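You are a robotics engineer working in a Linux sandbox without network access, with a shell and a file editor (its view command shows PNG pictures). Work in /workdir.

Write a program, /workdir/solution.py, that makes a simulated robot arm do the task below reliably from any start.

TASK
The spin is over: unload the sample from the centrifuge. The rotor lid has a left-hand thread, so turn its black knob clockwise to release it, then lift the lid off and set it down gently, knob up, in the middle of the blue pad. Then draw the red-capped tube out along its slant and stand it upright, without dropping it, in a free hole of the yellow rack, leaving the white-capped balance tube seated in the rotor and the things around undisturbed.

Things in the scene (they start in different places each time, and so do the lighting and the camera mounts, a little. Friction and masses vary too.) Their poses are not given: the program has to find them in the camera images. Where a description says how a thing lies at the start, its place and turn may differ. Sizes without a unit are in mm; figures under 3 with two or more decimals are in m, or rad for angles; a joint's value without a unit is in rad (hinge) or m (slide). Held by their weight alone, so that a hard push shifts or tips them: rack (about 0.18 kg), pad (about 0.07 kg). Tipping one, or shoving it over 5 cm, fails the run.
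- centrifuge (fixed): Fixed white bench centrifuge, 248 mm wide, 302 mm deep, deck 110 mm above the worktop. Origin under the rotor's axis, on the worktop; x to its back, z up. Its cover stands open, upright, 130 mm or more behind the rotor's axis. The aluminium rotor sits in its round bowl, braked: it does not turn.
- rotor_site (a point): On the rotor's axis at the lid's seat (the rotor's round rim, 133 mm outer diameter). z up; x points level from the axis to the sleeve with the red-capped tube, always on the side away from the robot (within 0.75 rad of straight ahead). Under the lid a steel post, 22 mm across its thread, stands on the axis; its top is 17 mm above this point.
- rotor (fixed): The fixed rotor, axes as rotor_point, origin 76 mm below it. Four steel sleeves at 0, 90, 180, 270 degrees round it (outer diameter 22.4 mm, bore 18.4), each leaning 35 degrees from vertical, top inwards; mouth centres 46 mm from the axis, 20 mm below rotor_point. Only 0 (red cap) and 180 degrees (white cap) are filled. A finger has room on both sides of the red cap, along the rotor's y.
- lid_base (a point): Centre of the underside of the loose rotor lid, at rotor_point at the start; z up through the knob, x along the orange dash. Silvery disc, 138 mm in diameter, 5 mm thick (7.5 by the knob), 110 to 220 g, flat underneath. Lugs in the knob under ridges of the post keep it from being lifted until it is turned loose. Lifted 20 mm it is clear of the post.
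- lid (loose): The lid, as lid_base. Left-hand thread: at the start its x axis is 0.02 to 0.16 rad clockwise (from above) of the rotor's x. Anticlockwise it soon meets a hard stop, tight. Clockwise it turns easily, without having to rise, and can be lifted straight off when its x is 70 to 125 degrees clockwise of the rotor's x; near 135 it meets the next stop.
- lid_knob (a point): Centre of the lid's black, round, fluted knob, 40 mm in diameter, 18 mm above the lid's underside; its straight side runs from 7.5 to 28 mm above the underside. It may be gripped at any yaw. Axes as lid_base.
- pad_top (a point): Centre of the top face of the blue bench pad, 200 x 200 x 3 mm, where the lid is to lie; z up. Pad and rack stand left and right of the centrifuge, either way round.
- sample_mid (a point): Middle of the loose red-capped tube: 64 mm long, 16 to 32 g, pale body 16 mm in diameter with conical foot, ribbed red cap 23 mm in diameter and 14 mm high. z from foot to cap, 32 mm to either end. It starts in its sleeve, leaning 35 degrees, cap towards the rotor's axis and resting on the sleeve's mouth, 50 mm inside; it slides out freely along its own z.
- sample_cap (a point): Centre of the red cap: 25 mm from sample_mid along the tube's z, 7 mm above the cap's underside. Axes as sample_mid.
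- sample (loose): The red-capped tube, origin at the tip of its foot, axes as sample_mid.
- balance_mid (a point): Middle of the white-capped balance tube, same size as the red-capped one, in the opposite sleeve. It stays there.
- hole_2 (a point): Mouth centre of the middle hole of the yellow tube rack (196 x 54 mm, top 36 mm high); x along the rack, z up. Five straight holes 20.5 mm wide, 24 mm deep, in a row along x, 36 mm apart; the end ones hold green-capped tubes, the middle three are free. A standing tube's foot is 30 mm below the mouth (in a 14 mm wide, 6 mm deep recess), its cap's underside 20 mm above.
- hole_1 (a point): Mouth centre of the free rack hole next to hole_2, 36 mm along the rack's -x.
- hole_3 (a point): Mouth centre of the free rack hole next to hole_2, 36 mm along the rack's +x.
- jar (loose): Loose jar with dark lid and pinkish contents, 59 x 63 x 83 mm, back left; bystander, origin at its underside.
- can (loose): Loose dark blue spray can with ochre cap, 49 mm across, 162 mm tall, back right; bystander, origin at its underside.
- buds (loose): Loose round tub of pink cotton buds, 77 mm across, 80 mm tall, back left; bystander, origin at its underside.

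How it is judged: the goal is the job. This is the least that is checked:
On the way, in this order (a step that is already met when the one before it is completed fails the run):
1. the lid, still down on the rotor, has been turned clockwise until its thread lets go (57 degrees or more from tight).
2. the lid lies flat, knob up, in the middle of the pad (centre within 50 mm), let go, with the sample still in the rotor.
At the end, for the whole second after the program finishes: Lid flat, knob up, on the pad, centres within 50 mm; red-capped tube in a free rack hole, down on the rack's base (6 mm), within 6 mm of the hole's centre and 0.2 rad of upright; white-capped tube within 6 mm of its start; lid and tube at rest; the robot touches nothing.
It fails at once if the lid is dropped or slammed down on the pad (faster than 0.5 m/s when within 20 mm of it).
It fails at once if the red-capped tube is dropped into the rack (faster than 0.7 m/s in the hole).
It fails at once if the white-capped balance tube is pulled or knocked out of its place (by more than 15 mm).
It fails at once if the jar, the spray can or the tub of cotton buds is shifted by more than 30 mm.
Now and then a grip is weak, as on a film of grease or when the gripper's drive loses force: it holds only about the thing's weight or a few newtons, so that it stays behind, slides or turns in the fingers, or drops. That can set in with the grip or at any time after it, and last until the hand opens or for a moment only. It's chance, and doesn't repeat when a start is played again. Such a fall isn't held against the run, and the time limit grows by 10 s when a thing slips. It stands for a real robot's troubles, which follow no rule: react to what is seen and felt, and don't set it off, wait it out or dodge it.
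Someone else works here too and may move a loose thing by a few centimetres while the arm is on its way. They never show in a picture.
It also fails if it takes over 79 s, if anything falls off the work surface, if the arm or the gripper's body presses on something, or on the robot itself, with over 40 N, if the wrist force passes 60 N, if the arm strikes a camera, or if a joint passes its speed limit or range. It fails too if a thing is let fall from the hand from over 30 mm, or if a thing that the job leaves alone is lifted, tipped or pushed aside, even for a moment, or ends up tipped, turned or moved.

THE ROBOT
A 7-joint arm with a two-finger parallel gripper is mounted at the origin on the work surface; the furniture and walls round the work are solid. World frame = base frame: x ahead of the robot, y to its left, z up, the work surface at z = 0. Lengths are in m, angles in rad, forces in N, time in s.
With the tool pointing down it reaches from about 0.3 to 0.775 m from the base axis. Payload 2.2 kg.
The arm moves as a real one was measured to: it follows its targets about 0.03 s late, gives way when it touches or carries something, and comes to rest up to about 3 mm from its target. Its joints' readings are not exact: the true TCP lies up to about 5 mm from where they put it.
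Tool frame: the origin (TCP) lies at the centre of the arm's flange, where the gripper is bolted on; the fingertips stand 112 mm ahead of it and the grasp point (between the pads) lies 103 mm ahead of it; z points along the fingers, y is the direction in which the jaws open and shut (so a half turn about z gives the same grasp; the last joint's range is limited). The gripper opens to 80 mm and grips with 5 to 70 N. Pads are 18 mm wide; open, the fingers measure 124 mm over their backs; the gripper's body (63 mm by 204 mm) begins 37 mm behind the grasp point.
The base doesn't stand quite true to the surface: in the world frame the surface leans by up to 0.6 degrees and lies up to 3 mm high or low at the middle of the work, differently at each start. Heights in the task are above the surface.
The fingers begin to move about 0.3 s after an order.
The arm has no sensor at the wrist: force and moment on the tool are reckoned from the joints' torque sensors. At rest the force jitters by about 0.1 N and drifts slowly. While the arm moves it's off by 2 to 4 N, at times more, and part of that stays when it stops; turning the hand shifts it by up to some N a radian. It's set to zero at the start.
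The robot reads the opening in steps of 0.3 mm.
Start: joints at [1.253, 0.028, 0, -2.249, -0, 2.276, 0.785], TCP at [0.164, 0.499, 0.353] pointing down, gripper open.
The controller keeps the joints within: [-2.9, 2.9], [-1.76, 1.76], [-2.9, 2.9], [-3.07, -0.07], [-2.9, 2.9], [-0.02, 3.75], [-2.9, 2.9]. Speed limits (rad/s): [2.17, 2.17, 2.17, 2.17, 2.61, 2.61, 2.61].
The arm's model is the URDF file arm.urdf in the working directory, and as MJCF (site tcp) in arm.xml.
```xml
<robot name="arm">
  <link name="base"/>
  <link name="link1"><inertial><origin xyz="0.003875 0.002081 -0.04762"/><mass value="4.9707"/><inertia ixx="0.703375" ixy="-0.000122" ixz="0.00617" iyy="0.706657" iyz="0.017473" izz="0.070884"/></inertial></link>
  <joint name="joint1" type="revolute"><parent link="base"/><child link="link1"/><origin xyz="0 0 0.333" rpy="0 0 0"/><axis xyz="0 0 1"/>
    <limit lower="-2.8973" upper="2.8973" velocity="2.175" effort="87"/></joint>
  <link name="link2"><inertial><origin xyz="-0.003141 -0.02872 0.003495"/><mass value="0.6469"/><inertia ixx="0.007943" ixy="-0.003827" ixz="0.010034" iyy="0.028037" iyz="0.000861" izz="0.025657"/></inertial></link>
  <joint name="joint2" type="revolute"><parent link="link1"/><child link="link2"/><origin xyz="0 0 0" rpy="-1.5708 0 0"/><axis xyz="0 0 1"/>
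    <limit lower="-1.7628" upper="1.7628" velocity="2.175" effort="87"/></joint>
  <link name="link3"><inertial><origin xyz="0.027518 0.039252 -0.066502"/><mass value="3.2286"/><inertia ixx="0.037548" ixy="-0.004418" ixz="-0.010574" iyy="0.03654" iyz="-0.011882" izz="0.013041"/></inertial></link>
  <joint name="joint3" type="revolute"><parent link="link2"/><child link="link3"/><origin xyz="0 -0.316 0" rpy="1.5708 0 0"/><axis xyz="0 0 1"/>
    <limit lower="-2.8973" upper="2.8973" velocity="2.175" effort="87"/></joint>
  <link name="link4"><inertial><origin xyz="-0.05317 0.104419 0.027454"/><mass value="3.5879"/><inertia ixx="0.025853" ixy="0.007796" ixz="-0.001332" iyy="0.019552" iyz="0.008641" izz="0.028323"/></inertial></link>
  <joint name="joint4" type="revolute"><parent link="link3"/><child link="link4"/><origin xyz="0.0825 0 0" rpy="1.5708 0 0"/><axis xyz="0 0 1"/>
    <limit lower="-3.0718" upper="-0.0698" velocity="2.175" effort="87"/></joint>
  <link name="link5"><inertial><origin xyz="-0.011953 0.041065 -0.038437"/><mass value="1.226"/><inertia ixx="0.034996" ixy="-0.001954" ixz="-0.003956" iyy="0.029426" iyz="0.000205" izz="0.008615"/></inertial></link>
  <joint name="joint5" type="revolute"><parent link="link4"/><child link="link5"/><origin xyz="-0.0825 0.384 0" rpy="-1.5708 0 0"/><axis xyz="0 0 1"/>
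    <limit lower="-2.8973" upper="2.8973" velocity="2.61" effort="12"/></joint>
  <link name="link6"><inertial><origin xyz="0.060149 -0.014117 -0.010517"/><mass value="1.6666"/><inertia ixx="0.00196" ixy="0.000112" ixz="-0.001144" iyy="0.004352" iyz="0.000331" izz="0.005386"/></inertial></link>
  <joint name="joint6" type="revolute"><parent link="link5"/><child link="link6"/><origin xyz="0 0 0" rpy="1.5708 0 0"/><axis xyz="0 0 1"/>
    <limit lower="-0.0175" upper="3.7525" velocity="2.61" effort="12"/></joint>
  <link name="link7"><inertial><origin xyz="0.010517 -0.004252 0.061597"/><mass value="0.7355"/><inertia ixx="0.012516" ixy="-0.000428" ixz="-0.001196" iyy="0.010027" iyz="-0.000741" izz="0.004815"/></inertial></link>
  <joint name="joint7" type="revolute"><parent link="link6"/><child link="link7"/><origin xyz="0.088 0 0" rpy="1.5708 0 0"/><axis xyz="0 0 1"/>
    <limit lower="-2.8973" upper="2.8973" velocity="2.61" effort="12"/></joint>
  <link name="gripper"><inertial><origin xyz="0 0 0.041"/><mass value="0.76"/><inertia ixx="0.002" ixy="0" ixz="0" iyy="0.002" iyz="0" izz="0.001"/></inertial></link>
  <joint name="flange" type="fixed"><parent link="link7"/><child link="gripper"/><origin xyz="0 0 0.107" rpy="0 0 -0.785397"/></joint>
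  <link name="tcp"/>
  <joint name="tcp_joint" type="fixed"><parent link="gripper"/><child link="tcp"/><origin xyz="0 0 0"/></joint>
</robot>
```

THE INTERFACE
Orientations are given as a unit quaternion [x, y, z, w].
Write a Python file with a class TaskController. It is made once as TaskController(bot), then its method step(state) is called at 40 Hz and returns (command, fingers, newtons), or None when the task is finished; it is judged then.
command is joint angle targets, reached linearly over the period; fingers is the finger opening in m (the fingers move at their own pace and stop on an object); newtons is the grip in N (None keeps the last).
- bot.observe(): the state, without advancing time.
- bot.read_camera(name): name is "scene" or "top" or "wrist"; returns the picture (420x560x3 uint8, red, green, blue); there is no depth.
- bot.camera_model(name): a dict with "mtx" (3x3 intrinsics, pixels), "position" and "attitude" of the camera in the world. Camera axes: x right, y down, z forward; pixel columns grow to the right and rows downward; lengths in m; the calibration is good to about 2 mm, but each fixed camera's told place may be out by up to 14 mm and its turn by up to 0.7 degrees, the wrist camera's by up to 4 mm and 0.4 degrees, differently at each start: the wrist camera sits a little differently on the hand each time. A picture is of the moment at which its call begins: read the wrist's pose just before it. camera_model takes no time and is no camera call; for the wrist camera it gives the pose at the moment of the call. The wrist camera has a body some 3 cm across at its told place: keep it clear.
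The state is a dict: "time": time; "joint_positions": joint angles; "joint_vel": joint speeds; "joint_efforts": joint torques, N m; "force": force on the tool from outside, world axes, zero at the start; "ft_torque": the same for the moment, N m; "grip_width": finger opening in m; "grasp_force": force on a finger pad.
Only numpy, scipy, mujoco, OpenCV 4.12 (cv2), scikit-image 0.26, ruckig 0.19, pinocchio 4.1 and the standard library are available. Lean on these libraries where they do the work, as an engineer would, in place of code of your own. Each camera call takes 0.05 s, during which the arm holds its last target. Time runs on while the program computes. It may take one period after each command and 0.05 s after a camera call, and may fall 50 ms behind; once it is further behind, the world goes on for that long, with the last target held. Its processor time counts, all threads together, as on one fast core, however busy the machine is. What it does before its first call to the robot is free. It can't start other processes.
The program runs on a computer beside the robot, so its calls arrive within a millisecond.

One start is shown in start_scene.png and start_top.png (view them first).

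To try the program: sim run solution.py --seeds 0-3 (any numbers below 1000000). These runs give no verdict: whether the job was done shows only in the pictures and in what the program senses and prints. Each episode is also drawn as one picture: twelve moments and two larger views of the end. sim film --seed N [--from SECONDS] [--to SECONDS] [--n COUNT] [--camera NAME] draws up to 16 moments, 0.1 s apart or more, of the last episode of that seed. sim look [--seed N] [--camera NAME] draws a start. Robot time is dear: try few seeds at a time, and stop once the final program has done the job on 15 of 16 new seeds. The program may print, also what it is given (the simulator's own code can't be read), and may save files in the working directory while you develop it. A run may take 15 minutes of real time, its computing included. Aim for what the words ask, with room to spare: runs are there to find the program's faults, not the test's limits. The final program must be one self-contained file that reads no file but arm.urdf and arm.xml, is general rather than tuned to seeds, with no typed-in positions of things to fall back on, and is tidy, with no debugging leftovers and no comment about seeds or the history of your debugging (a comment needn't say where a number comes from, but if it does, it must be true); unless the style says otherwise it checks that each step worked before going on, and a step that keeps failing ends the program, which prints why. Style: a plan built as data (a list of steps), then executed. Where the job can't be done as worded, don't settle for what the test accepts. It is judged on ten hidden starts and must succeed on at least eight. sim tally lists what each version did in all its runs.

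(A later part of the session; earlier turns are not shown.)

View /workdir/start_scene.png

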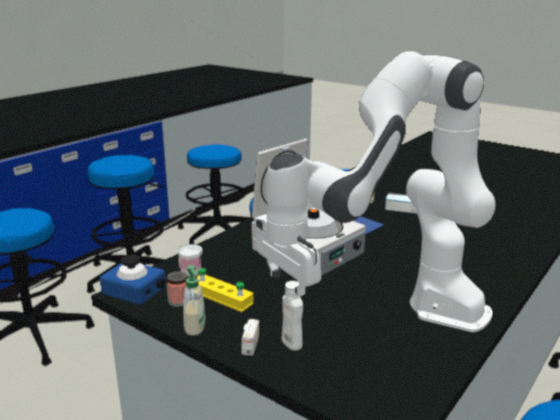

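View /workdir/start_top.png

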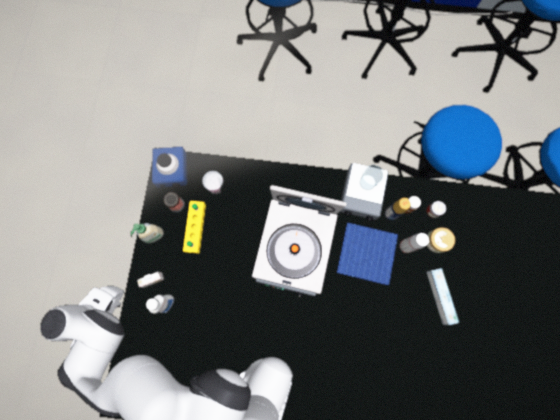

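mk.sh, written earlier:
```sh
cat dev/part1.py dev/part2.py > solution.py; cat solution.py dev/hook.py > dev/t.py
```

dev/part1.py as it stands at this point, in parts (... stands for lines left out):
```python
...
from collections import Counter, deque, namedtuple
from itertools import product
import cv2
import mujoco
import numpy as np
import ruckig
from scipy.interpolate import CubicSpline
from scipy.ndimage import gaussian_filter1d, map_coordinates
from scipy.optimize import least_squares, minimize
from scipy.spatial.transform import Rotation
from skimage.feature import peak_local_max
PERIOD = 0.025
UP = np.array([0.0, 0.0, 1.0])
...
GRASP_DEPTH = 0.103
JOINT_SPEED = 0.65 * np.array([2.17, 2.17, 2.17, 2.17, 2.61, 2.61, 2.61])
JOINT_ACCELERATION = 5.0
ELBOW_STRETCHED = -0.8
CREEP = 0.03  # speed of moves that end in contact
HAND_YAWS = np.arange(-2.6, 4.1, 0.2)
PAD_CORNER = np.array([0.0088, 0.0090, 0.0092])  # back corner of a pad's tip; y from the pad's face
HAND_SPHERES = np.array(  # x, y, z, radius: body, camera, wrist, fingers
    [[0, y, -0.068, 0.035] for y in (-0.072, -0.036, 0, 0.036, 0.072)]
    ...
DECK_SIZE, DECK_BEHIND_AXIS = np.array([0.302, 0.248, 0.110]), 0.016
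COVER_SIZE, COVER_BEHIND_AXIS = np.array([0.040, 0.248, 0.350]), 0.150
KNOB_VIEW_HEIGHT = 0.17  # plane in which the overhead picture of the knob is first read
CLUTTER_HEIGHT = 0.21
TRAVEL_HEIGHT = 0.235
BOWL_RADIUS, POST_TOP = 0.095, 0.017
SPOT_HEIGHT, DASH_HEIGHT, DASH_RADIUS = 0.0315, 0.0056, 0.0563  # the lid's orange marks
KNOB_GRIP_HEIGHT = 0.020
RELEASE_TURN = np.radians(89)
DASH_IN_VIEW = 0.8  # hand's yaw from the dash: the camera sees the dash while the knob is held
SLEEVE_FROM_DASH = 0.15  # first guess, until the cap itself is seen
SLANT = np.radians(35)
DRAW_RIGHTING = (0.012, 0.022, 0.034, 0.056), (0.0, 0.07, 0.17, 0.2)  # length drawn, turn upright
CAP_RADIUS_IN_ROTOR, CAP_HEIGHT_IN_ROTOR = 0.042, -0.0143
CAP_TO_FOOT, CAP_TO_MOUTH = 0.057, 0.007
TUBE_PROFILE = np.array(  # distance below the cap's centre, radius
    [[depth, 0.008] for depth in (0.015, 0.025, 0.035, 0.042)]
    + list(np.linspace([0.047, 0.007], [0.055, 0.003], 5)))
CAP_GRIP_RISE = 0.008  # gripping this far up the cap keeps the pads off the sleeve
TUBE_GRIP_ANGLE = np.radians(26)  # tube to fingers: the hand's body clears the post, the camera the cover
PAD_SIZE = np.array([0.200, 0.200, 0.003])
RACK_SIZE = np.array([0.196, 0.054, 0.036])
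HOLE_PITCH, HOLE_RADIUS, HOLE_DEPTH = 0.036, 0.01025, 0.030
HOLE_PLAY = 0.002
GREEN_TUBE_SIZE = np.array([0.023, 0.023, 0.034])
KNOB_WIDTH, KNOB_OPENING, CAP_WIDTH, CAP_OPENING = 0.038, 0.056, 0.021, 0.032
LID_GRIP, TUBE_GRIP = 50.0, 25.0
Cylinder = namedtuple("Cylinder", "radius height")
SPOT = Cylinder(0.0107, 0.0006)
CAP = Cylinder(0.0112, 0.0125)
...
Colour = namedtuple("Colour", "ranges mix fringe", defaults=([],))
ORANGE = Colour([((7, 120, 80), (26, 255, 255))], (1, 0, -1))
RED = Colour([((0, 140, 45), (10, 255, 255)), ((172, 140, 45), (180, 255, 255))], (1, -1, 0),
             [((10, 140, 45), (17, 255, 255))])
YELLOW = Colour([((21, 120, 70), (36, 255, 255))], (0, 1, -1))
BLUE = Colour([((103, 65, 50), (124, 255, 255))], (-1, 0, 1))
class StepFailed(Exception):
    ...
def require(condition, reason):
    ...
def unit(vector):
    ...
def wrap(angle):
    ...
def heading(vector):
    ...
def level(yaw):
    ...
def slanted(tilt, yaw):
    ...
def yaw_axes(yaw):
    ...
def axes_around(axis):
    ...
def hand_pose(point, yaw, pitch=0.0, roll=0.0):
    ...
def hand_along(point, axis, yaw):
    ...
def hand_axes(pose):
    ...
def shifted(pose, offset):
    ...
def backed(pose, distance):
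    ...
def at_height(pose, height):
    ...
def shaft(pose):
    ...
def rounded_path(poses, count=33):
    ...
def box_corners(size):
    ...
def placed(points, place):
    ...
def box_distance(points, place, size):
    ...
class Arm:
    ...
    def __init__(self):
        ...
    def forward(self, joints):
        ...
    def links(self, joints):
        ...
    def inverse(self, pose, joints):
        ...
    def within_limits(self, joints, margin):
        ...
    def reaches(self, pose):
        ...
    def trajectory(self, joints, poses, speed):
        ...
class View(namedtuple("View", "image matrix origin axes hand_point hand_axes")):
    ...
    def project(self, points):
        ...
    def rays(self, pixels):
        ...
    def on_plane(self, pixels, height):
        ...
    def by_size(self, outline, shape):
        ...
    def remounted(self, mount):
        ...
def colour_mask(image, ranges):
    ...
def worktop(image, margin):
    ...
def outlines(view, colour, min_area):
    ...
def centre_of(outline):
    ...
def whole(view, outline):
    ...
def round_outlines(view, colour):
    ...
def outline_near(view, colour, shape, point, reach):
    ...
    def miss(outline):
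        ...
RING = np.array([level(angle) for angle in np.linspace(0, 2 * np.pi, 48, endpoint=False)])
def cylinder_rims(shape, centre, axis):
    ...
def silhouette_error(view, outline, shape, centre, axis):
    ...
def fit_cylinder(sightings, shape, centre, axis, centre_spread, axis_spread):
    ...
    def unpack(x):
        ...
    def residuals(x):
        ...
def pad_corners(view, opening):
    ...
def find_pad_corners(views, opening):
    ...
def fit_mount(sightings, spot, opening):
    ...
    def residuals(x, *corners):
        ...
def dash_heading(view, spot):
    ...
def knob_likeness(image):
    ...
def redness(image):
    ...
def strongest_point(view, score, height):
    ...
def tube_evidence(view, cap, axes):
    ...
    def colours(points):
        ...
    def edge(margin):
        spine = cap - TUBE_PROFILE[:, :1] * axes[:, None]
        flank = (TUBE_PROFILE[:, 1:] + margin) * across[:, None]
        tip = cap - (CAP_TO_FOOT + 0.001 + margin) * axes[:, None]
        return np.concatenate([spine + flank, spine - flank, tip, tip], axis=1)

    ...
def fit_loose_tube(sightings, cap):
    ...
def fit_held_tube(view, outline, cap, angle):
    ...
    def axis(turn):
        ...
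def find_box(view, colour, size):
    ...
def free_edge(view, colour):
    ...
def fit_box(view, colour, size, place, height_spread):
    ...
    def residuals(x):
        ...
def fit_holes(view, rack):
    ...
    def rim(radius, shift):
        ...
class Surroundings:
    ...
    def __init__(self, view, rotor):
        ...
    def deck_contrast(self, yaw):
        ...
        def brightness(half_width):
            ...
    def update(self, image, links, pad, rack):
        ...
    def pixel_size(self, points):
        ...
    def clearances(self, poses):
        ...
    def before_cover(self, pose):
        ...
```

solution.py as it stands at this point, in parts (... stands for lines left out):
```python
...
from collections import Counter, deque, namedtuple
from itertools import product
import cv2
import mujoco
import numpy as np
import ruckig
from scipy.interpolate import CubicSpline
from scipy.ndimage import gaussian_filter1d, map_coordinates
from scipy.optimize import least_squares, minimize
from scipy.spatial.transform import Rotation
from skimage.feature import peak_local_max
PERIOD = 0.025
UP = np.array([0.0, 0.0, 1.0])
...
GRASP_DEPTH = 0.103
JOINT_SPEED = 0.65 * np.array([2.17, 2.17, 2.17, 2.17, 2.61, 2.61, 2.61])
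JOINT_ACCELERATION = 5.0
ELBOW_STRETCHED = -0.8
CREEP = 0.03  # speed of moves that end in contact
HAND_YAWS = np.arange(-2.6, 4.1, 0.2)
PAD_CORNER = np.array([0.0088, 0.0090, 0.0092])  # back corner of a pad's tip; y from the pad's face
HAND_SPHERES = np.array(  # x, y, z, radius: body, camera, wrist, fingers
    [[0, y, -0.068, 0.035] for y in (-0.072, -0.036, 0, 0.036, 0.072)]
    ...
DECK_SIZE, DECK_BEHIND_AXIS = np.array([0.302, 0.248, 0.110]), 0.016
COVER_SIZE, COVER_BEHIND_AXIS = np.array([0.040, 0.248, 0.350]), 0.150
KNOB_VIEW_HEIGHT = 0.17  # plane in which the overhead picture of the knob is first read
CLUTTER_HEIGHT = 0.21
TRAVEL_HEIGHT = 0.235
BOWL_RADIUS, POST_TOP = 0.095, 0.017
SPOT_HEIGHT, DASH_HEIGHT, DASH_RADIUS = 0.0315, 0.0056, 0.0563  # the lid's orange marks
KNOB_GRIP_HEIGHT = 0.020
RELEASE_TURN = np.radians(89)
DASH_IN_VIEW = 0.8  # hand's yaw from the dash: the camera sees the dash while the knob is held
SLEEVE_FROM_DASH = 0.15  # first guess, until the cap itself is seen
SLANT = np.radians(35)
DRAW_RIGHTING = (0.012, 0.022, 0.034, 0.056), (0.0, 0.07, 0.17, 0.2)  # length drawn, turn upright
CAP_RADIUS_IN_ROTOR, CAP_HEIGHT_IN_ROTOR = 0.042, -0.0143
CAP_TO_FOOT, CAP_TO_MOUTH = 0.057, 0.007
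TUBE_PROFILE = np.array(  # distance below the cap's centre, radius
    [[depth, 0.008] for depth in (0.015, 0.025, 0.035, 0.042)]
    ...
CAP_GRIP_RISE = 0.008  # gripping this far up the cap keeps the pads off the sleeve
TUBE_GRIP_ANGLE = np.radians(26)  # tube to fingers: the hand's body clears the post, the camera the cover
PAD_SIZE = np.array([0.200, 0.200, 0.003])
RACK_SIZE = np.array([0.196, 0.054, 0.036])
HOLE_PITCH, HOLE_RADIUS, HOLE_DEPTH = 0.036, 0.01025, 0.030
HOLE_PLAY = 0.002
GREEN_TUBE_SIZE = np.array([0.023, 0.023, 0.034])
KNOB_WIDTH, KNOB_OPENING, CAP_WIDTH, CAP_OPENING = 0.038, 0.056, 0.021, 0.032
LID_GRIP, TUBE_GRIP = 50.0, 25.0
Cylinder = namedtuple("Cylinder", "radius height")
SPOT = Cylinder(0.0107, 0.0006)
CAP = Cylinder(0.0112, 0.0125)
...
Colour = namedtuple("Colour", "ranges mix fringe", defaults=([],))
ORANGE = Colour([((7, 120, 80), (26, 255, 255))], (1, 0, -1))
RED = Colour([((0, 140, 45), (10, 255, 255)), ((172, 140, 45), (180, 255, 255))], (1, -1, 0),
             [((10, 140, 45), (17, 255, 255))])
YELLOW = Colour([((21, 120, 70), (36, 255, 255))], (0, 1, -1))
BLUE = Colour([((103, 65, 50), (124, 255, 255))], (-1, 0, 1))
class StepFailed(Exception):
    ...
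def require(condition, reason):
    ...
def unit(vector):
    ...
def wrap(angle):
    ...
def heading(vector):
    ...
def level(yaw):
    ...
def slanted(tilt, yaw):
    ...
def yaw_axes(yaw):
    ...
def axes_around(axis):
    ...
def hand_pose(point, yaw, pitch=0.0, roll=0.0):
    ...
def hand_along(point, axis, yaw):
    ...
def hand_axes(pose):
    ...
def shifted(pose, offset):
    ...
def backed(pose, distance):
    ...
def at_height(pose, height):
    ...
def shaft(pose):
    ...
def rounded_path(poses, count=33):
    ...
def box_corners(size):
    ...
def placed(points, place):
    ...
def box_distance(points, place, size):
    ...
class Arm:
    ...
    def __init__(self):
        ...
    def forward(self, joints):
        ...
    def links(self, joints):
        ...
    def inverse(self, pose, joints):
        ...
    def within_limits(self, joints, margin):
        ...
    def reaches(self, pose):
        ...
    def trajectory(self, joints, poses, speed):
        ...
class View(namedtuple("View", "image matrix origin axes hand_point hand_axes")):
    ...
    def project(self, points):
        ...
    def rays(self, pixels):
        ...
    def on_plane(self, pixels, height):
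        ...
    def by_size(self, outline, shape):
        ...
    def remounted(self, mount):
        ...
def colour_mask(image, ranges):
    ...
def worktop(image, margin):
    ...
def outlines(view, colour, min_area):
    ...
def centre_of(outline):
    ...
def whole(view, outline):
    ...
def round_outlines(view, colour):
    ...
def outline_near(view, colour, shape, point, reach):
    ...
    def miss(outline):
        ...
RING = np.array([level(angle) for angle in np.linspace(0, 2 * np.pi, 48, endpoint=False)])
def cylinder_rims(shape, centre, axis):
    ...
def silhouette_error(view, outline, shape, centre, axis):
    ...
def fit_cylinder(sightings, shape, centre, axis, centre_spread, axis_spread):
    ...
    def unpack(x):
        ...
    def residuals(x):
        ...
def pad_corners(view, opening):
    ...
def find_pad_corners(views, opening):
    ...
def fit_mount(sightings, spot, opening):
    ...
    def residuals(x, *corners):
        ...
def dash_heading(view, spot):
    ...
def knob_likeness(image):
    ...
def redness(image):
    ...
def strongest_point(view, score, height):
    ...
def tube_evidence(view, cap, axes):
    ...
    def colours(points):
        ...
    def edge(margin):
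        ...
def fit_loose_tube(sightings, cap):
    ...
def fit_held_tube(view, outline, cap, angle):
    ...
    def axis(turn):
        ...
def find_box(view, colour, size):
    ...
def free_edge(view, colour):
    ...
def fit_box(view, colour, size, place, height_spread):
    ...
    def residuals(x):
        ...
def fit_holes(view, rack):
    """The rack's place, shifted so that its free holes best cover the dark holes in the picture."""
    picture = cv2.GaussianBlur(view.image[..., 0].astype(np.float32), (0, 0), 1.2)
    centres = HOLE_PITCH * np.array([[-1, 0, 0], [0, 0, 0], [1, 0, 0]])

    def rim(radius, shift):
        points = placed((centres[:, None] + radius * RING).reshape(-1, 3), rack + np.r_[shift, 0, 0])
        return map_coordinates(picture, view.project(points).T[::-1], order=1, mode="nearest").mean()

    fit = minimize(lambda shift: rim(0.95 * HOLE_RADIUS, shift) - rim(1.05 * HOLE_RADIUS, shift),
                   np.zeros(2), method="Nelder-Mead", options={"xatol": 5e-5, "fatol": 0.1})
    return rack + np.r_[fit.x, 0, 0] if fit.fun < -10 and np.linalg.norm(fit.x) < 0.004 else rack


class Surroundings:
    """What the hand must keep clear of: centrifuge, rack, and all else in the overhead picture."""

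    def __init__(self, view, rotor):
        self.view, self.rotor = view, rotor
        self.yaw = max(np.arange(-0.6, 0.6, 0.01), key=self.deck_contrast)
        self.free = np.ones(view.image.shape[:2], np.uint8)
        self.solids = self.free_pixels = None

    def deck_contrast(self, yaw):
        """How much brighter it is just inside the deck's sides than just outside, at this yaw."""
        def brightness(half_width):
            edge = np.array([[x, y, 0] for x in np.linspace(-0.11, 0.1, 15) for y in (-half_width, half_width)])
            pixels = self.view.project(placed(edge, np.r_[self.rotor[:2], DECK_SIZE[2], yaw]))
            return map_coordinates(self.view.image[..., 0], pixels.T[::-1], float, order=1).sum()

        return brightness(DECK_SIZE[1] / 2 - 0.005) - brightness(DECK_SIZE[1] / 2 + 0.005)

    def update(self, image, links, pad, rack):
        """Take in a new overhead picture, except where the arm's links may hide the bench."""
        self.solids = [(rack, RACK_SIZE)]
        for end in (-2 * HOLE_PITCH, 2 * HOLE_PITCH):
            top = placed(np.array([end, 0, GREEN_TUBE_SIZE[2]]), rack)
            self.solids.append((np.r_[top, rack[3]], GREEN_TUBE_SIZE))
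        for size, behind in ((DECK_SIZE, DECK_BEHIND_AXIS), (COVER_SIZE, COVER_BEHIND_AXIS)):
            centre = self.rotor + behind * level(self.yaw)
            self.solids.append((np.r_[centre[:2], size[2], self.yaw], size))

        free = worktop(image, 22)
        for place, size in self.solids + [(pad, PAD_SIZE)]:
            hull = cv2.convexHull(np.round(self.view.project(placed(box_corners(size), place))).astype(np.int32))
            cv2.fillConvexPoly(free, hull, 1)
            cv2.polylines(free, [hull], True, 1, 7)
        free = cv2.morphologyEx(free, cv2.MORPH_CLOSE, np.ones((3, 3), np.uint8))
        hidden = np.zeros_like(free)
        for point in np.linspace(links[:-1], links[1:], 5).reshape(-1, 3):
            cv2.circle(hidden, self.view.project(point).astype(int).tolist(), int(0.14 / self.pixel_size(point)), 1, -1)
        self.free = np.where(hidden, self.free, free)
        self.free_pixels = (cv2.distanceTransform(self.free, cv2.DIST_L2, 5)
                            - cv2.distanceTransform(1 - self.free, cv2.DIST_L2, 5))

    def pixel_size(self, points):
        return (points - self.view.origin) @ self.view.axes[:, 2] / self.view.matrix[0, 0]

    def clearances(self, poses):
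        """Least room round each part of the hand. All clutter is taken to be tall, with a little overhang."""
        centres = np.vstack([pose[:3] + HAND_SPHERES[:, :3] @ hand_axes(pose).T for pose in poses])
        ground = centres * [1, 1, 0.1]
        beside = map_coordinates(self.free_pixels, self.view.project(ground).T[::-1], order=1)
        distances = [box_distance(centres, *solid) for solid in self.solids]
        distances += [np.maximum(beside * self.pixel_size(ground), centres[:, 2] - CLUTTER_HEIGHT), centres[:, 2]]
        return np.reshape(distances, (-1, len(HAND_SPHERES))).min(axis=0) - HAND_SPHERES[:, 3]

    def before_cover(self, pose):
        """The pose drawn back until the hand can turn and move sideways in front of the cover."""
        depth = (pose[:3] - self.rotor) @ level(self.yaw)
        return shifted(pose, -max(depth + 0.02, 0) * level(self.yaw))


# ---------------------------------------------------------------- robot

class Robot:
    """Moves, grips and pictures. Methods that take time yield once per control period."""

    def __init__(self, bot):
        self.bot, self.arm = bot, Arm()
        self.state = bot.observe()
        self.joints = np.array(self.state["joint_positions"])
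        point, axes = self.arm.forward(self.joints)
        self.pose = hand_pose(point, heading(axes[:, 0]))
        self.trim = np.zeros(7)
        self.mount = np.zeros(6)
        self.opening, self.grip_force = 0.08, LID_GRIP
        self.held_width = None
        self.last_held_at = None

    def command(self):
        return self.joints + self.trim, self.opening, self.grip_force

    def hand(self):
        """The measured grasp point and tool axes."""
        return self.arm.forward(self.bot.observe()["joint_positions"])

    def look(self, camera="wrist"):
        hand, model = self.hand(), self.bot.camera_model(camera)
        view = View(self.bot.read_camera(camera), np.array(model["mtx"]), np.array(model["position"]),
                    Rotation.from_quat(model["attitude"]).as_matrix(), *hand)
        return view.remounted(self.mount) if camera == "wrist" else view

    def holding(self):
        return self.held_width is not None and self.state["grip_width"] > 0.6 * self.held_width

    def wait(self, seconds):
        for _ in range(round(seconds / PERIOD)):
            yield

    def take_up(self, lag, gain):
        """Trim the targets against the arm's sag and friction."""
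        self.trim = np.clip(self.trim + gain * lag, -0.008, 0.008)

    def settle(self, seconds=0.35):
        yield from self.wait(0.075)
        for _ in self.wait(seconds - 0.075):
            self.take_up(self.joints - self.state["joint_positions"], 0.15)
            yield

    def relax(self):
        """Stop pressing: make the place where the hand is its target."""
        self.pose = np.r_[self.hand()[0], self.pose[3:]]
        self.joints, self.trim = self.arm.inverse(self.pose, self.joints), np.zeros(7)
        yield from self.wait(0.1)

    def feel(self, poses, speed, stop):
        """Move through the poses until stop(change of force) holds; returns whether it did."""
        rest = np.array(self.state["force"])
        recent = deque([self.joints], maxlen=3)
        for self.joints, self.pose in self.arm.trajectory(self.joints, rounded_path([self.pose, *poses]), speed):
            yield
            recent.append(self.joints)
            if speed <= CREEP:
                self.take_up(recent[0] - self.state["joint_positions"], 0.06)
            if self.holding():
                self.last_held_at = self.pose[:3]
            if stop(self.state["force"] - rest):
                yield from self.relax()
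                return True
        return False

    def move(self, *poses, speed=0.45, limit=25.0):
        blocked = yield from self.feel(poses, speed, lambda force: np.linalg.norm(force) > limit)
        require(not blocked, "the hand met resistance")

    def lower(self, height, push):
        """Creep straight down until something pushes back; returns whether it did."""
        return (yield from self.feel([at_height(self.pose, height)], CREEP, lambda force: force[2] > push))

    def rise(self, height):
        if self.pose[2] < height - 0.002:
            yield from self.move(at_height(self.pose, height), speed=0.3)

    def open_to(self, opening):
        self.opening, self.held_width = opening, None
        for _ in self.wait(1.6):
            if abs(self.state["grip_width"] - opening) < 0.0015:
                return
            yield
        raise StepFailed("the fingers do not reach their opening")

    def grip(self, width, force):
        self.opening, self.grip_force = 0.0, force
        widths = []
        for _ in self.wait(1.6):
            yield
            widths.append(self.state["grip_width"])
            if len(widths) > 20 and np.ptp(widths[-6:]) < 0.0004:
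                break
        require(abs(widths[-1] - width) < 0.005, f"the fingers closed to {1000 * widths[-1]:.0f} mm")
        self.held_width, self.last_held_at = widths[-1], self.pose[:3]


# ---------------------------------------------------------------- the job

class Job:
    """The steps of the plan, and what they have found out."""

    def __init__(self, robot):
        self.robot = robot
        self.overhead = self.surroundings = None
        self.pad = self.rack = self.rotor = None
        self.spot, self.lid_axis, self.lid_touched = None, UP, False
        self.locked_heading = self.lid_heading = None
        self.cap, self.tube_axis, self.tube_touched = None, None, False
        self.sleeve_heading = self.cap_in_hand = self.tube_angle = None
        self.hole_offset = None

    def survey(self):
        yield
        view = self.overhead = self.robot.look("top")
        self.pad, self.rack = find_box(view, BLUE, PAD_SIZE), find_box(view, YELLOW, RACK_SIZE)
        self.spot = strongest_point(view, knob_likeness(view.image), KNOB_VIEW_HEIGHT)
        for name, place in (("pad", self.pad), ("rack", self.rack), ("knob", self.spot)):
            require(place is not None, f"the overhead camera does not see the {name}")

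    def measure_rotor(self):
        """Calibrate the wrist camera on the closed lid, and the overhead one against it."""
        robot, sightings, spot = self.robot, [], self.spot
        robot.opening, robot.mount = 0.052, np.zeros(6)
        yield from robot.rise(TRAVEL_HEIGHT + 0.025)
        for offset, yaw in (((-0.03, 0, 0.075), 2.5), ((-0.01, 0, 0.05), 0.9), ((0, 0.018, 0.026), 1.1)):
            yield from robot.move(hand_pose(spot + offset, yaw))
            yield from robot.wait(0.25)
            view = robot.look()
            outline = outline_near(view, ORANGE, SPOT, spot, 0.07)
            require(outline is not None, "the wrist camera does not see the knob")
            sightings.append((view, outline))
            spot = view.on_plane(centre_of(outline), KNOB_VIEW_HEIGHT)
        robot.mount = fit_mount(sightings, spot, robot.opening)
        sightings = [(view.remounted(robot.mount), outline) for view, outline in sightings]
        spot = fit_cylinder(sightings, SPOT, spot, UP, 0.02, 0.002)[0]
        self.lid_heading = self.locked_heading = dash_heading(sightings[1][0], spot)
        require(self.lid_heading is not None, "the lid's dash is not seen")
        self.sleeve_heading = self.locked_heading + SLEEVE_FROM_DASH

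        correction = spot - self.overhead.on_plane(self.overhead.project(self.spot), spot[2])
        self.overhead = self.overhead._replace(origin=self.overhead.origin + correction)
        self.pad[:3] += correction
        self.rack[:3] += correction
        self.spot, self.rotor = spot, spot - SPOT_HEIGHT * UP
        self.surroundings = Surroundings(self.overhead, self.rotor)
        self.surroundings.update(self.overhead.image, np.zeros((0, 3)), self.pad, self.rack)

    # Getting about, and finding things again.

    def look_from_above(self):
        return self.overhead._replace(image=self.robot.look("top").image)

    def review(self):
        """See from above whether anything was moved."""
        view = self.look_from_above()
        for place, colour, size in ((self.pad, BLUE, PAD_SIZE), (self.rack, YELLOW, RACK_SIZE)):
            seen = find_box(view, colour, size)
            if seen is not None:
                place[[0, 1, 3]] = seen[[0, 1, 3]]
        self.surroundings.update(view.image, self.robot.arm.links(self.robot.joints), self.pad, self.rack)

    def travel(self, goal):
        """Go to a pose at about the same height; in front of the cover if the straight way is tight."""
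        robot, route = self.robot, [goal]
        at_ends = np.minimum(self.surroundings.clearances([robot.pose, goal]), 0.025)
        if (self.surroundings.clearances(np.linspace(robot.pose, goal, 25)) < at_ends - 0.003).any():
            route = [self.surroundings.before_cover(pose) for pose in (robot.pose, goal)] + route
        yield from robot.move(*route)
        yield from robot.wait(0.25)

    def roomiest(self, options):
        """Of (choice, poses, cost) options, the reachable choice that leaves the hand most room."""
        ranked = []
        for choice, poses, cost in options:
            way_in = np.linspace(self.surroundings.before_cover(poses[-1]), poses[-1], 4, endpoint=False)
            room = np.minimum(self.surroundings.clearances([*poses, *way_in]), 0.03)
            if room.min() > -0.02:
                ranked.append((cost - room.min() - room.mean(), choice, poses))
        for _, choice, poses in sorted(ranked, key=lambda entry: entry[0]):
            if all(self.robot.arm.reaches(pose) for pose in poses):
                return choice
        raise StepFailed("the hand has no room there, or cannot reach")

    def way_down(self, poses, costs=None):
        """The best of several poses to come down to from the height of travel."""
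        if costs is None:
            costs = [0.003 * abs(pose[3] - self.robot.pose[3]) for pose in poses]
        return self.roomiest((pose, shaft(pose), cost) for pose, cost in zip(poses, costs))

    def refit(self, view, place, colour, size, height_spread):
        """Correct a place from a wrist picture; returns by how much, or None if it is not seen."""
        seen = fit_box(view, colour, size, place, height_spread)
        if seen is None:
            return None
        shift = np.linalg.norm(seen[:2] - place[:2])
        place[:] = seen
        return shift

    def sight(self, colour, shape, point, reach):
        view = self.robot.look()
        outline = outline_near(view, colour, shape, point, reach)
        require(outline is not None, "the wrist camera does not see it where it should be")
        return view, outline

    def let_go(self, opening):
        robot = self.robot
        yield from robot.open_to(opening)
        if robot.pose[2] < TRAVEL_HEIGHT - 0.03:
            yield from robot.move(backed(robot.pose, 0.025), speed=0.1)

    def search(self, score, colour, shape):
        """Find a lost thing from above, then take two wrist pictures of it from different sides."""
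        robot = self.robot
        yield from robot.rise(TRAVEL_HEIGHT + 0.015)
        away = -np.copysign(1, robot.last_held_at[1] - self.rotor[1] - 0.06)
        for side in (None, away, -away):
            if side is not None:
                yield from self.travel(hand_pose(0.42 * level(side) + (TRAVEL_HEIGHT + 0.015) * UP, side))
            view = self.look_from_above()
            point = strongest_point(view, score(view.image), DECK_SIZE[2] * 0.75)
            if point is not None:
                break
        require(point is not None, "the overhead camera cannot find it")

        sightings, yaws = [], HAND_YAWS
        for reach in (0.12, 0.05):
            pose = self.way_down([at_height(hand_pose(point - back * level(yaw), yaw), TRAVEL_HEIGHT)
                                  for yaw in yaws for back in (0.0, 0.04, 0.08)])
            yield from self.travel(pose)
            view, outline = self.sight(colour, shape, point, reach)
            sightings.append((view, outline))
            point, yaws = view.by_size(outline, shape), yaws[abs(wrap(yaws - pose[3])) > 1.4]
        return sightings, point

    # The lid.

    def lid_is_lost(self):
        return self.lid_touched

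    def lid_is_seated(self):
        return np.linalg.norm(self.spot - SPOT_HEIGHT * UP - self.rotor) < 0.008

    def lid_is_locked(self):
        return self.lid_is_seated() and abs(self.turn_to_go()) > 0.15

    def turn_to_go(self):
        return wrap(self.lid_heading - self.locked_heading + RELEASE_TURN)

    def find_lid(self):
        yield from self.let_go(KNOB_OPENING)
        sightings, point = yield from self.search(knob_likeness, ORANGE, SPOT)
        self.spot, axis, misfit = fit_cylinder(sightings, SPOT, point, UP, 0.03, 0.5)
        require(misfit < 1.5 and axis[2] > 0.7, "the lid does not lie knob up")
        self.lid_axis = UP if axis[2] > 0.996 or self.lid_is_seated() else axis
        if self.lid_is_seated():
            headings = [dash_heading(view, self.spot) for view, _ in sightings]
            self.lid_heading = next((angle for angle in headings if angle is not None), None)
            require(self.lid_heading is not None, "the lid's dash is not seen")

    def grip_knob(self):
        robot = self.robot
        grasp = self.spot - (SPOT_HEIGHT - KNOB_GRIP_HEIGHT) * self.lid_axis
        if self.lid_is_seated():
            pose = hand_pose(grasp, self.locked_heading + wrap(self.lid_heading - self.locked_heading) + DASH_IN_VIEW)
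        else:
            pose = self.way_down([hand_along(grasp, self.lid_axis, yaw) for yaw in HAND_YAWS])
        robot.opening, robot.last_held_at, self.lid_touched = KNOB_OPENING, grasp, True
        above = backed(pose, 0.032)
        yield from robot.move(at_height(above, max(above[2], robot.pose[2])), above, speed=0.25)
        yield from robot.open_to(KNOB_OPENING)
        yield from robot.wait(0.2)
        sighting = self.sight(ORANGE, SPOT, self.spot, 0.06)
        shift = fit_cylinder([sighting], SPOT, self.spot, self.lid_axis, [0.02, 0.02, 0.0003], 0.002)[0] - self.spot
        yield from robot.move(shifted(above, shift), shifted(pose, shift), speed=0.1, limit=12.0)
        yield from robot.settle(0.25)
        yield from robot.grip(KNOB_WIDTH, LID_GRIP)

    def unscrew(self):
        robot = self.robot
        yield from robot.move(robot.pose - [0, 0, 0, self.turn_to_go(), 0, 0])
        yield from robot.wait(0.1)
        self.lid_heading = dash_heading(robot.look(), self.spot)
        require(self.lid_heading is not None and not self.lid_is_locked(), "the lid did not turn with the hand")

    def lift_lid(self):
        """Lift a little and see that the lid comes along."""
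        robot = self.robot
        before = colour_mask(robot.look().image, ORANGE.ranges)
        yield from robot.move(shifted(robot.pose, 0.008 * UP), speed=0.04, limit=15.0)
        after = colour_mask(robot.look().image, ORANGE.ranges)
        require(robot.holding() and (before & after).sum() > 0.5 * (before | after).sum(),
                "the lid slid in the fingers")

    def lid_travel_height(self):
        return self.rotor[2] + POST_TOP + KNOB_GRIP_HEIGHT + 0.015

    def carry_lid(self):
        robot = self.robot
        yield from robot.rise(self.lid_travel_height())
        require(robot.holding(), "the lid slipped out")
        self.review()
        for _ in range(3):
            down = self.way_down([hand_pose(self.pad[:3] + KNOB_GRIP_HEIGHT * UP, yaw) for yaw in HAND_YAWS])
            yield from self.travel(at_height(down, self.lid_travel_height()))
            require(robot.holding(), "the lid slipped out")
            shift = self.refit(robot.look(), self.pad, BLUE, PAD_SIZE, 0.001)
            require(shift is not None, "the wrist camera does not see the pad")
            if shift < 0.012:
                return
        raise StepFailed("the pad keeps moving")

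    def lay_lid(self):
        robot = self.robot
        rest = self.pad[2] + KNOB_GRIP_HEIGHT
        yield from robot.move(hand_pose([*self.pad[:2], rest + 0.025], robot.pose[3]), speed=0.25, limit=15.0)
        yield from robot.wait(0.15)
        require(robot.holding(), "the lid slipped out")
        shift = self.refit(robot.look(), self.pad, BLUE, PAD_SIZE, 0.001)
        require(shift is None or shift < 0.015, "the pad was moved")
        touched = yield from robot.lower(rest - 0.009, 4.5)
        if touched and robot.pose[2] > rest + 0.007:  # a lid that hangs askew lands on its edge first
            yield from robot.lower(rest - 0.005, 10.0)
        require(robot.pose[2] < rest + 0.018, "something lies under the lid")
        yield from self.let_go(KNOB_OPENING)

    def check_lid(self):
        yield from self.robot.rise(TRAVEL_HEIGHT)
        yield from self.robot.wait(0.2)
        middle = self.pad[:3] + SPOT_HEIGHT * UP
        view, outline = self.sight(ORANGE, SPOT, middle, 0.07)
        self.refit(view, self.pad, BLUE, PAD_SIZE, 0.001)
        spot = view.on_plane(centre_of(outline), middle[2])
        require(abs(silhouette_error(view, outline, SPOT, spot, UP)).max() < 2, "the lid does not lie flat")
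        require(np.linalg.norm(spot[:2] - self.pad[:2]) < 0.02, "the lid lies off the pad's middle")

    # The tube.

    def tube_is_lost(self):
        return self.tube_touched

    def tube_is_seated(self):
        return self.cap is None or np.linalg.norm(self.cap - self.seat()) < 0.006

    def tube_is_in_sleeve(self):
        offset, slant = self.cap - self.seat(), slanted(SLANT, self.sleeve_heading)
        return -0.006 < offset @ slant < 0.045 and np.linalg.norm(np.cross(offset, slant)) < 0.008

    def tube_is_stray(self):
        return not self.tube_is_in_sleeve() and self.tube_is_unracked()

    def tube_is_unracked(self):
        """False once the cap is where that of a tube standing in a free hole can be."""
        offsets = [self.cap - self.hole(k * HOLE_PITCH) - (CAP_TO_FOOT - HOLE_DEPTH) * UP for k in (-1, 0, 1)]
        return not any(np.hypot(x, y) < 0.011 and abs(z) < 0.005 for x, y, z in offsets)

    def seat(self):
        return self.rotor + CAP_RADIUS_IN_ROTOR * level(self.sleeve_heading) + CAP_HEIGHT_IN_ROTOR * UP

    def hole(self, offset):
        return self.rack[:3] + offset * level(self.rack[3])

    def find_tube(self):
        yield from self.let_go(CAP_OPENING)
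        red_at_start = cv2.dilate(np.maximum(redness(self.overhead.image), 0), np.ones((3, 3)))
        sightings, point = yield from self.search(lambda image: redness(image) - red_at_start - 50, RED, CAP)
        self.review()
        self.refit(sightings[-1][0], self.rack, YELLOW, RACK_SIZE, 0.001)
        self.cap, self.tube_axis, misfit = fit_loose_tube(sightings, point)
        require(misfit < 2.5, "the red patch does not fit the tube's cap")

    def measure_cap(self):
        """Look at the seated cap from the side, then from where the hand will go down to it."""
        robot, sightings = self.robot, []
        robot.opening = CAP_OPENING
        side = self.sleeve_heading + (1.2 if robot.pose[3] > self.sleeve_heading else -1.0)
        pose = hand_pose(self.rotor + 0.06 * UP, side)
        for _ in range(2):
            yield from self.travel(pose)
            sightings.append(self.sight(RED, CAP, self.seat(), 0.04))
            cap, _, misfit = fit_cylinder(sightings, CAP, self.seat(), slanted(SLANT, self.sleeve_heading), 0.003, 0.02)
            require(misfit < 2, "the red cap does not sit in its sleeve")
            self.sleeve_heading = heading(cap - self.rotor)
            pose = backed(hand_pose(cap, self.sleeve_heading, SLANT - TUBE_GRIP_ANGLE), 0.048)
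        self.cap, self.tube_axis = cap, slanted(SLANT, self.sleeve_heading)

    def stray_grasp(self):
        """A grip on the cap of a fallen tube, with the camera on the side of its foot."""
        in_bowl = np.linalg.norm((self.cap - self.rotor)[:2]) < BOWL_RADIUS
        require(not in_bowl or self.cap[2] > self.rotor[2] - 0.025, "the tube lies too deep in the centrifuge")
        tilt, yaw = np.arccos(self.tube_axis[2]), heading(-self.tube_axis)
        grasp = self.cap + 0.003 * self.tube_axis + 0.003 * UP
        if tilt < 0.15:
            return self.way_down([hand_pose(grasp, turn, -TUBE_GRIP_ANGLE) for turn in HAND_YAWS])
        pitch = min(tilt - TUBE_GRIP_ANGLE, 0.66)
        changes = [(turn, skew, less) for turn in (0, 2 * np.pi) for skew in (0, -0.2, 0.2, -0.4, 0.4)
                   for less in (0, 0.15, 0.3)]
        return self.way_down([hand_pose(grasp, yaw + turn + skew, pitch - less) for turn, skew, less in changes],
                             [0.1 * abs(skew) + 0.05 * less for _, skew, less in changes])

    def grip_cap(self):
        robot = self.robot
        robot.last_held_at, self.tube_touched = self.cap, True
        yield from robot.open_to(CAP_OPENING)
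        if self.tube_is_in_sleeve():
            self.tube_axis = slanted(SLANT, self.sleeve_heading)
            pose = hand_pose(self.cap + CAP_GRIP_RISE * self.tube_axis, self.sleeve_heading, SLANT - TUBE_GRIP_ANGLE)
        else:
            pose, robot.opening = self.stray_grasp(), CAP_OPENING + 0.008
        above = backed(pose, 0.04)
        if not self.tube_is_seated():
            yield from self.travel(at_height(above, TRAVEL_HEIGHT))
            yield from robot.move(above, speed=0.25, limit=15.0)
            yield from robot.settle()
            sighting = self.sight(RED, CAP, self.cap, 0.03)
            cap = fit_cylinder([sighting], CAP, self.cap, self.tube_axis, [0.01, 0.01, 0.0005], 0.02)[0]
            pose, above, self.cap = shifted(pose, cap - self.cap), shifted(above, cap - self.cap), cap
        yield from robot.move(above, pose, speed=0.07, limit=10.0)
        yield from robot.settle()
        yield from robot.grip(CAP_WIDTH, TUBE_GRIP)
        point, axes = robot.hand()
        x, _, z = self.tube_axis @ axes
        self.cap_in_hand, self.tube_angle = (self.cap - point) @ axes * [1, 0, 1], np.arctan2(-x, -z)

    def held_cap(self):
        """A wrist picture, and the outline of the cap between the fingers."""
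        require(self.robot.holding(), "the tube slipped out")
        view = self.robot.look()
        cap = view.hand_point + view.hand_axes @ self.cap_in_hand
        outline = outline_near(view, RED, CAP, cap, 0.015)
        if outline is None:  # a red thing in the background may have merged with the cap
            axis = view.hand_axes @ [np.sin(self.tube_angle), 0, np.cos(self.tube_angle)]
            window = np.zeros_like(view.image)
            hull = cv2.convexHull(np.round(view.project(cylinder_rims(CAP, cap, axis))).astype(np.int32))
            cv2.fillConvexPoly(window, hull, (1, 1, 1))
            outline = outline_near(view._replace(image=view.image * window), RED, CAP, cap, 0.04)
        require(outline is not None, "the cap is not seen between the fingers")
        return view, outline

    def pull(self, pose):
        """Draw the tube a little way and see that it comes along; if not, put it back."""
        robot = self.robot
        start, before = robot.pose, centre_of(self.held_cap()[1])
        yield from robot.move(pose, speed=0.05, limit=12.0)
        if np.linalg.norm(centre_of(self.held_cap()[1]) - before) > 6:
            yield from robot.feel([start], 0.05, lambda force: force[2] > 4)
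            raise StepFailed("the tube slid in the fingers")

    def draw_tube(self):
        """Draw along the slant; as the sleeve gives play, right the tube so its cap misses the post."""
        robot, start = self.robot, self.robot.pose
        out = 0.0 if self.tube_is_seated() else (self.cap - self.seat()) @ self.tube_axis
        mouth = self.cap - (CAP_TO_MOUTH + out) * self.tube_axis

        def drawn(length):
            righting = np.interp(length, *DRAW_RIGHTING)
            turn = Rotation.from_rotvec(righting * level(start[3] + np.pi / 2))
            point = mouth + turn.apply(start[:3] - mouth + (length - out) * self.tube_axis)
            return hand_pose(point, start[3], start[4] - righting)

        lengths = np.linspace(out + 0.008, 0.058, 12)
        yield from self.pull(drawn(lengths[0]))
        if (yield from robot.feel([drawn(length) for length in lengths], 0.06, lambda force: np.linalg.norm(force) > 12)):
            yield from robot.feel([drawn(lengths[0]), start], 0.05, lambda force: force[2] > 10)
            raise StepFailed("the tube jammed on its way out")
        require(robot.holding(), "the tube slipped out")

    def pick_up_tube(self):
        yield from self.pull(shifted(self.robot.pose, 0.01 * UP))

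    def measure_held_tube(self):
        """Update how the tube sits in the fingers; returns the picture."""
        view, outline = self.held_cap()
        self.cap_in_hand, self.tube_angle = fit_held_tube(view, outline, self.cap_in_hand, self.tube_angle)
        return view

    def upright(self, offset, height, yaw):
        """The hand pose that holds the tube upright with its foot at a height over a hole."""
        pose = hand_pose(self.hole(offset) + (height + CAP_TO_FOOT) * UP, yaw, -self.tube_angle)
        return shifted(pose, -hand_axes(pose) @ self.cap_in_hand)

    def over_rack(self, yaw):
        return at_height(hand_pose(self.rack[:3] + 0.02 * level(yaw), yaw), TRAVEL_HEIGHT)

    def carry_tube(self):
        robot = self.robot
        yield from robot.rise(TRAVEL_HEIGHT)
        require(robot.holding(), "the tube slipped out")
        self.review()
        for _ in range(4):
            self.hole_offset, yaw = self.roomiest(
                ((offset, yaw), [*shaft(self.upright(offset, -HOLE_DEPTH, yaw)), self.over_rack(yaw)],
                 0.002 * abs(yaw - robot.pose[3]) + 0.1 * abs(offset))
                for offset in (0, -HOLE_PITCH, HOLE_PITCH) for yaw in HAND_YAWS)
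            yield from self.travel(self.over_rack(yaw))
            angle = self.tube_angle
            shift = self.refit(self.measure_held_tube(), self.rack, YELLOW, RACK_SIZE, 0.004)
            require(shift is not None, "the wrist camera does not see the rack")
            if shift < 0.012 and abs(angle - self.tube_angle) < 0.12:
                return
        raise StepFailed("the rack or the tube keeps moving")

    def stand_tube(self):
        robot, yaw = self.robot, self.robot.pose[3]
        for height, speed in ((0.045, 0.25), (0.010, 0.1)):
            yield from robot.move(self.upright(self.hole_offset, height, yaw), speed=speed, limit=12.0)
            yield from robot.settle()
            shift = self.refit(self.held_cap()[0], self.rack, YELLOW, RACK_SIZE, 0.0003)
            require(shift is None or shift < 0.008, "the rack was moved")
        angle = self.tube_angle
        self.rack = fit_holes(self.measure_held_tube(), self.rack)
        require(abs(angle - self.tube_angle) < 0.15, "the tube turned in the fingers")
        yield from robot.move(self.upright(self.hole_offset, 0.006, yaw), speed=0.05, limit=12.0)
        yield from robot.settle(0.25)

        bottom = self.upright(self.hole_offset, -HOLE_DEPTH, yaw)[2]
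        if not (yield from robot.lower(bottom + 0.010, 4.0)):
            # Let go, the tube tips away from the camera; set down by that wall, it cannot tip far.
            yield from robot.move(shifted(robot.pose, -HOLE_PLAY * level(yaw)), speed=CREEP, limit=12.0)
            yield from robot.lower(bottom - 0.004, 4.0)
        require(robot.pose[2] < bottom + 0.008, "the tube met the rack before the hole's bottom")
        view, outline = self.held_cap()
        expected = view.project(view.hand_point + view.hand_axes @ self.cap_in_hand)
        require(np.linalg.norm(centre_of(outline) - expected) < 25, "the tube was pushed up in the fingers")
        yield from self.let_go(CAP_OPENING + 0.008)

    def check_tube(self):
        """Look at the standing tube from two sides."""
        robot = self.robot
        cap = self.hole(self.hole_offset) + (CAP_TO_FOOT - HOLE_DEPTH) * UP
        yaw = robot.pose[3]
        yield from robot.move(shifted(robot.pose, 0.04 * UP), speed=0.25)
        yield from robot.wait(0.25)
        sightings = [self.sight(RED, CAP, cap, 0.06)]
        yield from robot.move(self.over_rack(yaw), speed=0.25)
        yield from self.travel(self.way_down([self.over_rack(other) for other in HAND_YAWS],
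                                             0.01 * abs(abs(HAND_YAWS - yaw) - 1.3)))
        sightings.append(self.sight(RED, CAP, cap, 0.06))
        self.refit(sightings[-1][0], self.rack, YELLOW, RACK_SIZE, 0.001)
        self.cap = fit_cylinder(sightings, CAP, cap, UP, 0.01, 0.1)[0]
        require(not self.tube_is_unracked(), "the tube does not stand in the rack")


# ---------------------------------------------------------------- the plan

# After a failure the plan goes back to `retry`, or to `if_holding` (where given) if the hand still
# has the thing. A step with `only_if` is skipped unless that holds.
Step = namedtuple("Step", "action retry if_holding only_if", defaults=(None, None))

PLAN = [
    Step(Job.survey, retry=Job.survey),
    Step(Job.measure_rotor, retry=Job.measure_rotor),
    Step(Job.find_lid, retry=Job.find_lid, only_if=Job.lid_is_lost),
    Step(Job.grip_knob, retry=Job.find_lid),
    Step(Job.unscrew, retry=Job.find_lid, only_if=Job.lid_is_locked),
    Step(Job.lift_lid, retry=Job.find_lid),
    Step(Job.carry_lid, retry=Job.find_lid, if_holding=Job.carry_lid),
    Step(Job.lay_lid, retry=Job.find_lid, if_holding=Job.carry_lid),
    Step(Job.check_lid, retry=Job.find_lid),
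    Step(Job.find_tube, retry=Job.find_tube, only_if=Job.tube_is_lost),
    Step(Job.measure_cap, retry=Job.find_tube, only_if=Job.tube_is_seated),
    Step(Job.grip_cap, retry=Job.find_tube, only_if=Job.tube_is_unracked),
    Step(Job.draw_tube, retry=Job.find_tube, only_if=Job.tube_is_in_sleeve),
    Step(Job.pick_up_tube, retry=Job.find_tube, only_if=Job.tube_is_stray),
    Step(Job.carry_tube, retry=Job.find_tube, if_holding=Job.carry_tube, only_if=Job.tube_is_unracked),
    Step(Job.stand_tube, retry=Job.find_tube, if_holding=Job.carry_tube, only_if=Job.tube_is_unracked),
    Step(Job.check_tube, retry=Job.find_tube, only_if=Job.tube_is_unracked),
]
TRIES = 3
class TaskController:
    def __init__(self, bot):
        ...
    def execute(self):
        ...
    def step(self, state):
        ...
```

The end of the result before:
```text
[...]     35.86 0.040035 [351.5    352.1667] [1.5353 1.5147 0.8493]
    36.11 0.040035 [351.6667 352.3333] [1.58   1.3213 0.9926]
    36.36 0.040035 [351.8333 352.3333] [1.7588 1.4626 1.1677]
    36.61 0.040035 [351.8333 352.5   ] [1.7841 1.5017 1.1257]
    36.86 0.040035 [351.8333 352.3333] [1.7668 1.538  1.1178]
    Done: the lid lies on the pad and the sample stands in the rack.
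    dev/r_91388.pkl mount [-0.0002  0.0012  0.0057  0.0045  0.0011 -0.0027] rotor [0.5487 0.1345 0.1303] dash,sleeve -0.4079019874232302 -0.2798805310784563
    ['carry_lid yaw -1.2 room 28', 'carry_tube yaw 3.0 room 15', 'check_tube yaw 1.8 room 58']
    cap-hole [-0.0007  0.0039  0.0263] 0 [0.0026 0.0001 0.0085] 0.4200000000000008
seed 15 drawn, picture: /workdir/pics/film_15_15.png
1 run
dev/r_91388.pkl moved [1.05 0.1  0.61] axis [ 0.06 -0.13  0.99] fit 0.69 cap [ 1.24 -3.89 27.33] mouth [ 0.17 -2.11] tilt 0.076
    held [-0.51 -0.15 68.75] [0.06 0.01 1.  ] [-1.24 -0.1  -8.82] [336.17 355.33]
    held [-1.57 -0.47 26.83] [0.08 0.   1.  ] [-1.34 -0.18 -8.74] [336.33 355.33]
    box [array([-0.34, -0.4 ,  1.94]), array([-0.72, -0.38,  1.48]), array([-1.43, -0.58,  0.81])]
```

```bash
cd /workdir; cat > dev/a10.py <<'E'
import sys,pickle,glob;sys.path.insert(0,'dev')
from part1 import *
o=[]
for f in sorted(glob.glob('dev/r_*.pkl')):
    P,L,J=pickle.load(open(f,'rb'));pre=[View(p[2],*p[3]) for p in P if p[0]=='stand_tube']
    if pre:v=pre[2];o.append(fit_held_tube(v,outline_near(v,RED,CAP,v.hand_point,.04),J['cap_in_hand'],.454)[1])
print(np.round(o,3))
E
python3 dev/a10.py; sed -i 's/CAP_TO_FOOT + 0.001 + margin/CAP_TO_FOOT + margin/; s/\[0.047, 0.007\], \[0.055, 0.003\]/[0.0463, 0.007], [0.0543, 0.003]/' dev/part1.py; python3 dev/a10.py; sh dev/mk.sh
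cat > dev/fault.py <<'E'

_T2=TaskController
class TaskController(_T2):
    done=None;until=-1
    def step(s,st):
        r=_T2.step(s,st)
        if r is None:return r
        if s.done is None:s.done=set();s.since={}
        s.since.setdefault(s.now,st['time'])
        for k,(name,cond) in enumerate(FAULTS):
            if k not in s.done and s.now==name and s.robot.holding() and cond(s.job,s.robot.pose,st['time']-s.since[name]):
                s.done.add(k);s.until=st['time']+(1.2 if name=='unscrew' else .3);s.w=st['grip_width']+.008;print('FAULT',name,st['time'])
        return (r[0],s.w,r[2]) if st['time']<s.until else r
E
(cat dev/t.py dev/fault.py; echo "FAULTS=[('unscrew',lambda j,p,t:t>.3),('carry_tube',lambda j,p,t:abs(p[1]-j.rotor[1])>.09)]") > dev/t2.py; sim run dev/t2.py --seeds 5
(cat dev/t.py dev/fault.py; echo "FAULTS=[('carry_lid',lambda j,p,t:abs(p[1]-j.rotor[1])>.12),('draw_tube',lambda j,p,t:t>.7)]") > dev/t3.py; sim run dev/t3.py --seeds 8
```

```text
[0.468 0.436 0.42  0.428 0.444 0.42  0.452]
[0.468 0.444 0.428 0.452 0.436 0.436 0.46 ]
seed 5: ran (65.28 s, 0.11 s of it while the program computed)
  peaks (forces smoothed over 0.04 s; joint_speed as a share of its limit): {'wrist_N': 3.62, 'joint_speed': 0.66}
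  printed:
    FAULT unscrew 8.3583
    9.5 s: unscrew failed: the lid did not turn with the hand
    FAULT carry_tube 38.0583
    39.1 s: carry_tube failed: the tube slipped out
    Done: the lid lies on the pad and the sample stands in the rack.
    dev/r_77409.pkl mount [-0.0017 -0.0035  0.0014  0.0027  0.0004 -0.0046] rotor [ 0.5144 -0.0114  0.1304] dash,sleeve 0.24520524414417524 0.3606684109646114
    ['find_lid yaw 1.0 room 35', 'find_lid yaw -0.4 room 59', 'carry_lid yaw -0.6 room 28', 'carry_tube yaw 0.4 room 26', 'find_tube yaw 0.4 room 58', 'find_tube yaw -1.0 room 58', 'grip_cap yaw 1.1 room -5', 'carry_tube yaw 1.2 room -2', 'check_tube yaw 0.0 room 58']
    cap-hole [-0.002   0.0041  0.0279] 0 [-0.0012  0.0007  0.0079] 1.1480000000000015
seed 5 drawn, picture: /workdir/pics/film_16_5.png
1 run
seed 8: ran (82.05 s, 0.28 s of it while the program computed)
  peaks (forces smoothed over 0.04 s; joint_speed as a share of its limit): {'wrist_N': 7.3, 'joint_speed': 0.65}; upsets: ['pad was moved 16 mm at 12.1 s']
  printed:
    FAULT carry_lid 11.7333
    12.7 s: carry_lid failed: the lid slipped out
    16.7 s: find_lid failed: the wrist camera does not see it where it should be
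    24.3 s: lift_lid failed: the lid slid in the fingers
    28.5 s: find_lid failed: the wrist camera does not see it where it should be
    FAULT draw_tube 49.6583
    50.2 s: draw_tube failed: the tube slid in the fingers
    dev/r_28721.pkl mount [ 0.0018 -0.0008  0.0042  0.0027 -0.0008 -0.0053] rotor [0.5474 0.0172 0.1317] dash,sleeve -0.2840176458410243 -0.08267759324320488
    ['carry_lid yaw -1.0 room 28', 'find_lid yaw -0.8 room 41', 'find_lid yaw -0.8 room 127', 'find_lid yaw -2.2 room 111', 'grip_knob yaw -2.2 room 28', 'find_lid yaw -0.8 room 41', 'find_lid yaw -0.8 room 127', 'find_lid yaw -2.2 room 110', 'grip_knob yaw -2.2 room 28', 'carry_lid yaw -2.2 room 28', 'carry_lid yaw -2.2 room 26', 'find_tube yaw 1.0 room 35', 'find_tube yaw -0.4 room 54', 'carry_tube yaw 3.6 room 27']
    cap-hole [ 0.0627 -0.3321  0.0823] 0 [0.0029 0.0002 0.0081] 0.43600000000000083
    Done: the lid lies on the pad and the sample stands in the rack.
    dev/r_28721.pkl mount [ 0.0018 -0.0008  0.0042  0.0027 -0.0008 -0.0053] rotor [0.5474 0.0172 0.1317] dash,sleeve -0.2840176458410243 -0.08267759324320488
    ['carry_lid yaw -1.0 room 28', 'find_lid yaw -0.8 room 41', 'find_lid yaw -0.8 room 127', 'find_lid yaw -2.2 room 111', 'grip_knob yaw -2.2 room 28', 'find_lid yaw -0.8 room 41', 'find_lid yaw -0.8 room 127', 'find_lid yaw -2.2 room 110', 'grip_knob yaw -2.2 room 28', 'carry_lid yaw -2.2 room 28', 'carry_lid yaw -2.2 room 26', 'find_tube yaw 1.0 room 35', 'find_tube yaw -0.4 room 54', 'carry_tube yaw 3.6 room 27', 'check_tube yaw 2.4 room 33']
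    cap-hole [-0.0049  0.0043  0.027 ] 0 [0.0029 0.0002 0.0081] 0.43600000000000083
seed 8 drawn, picture: /workdir/pics/film_17_8.png
1 run
```

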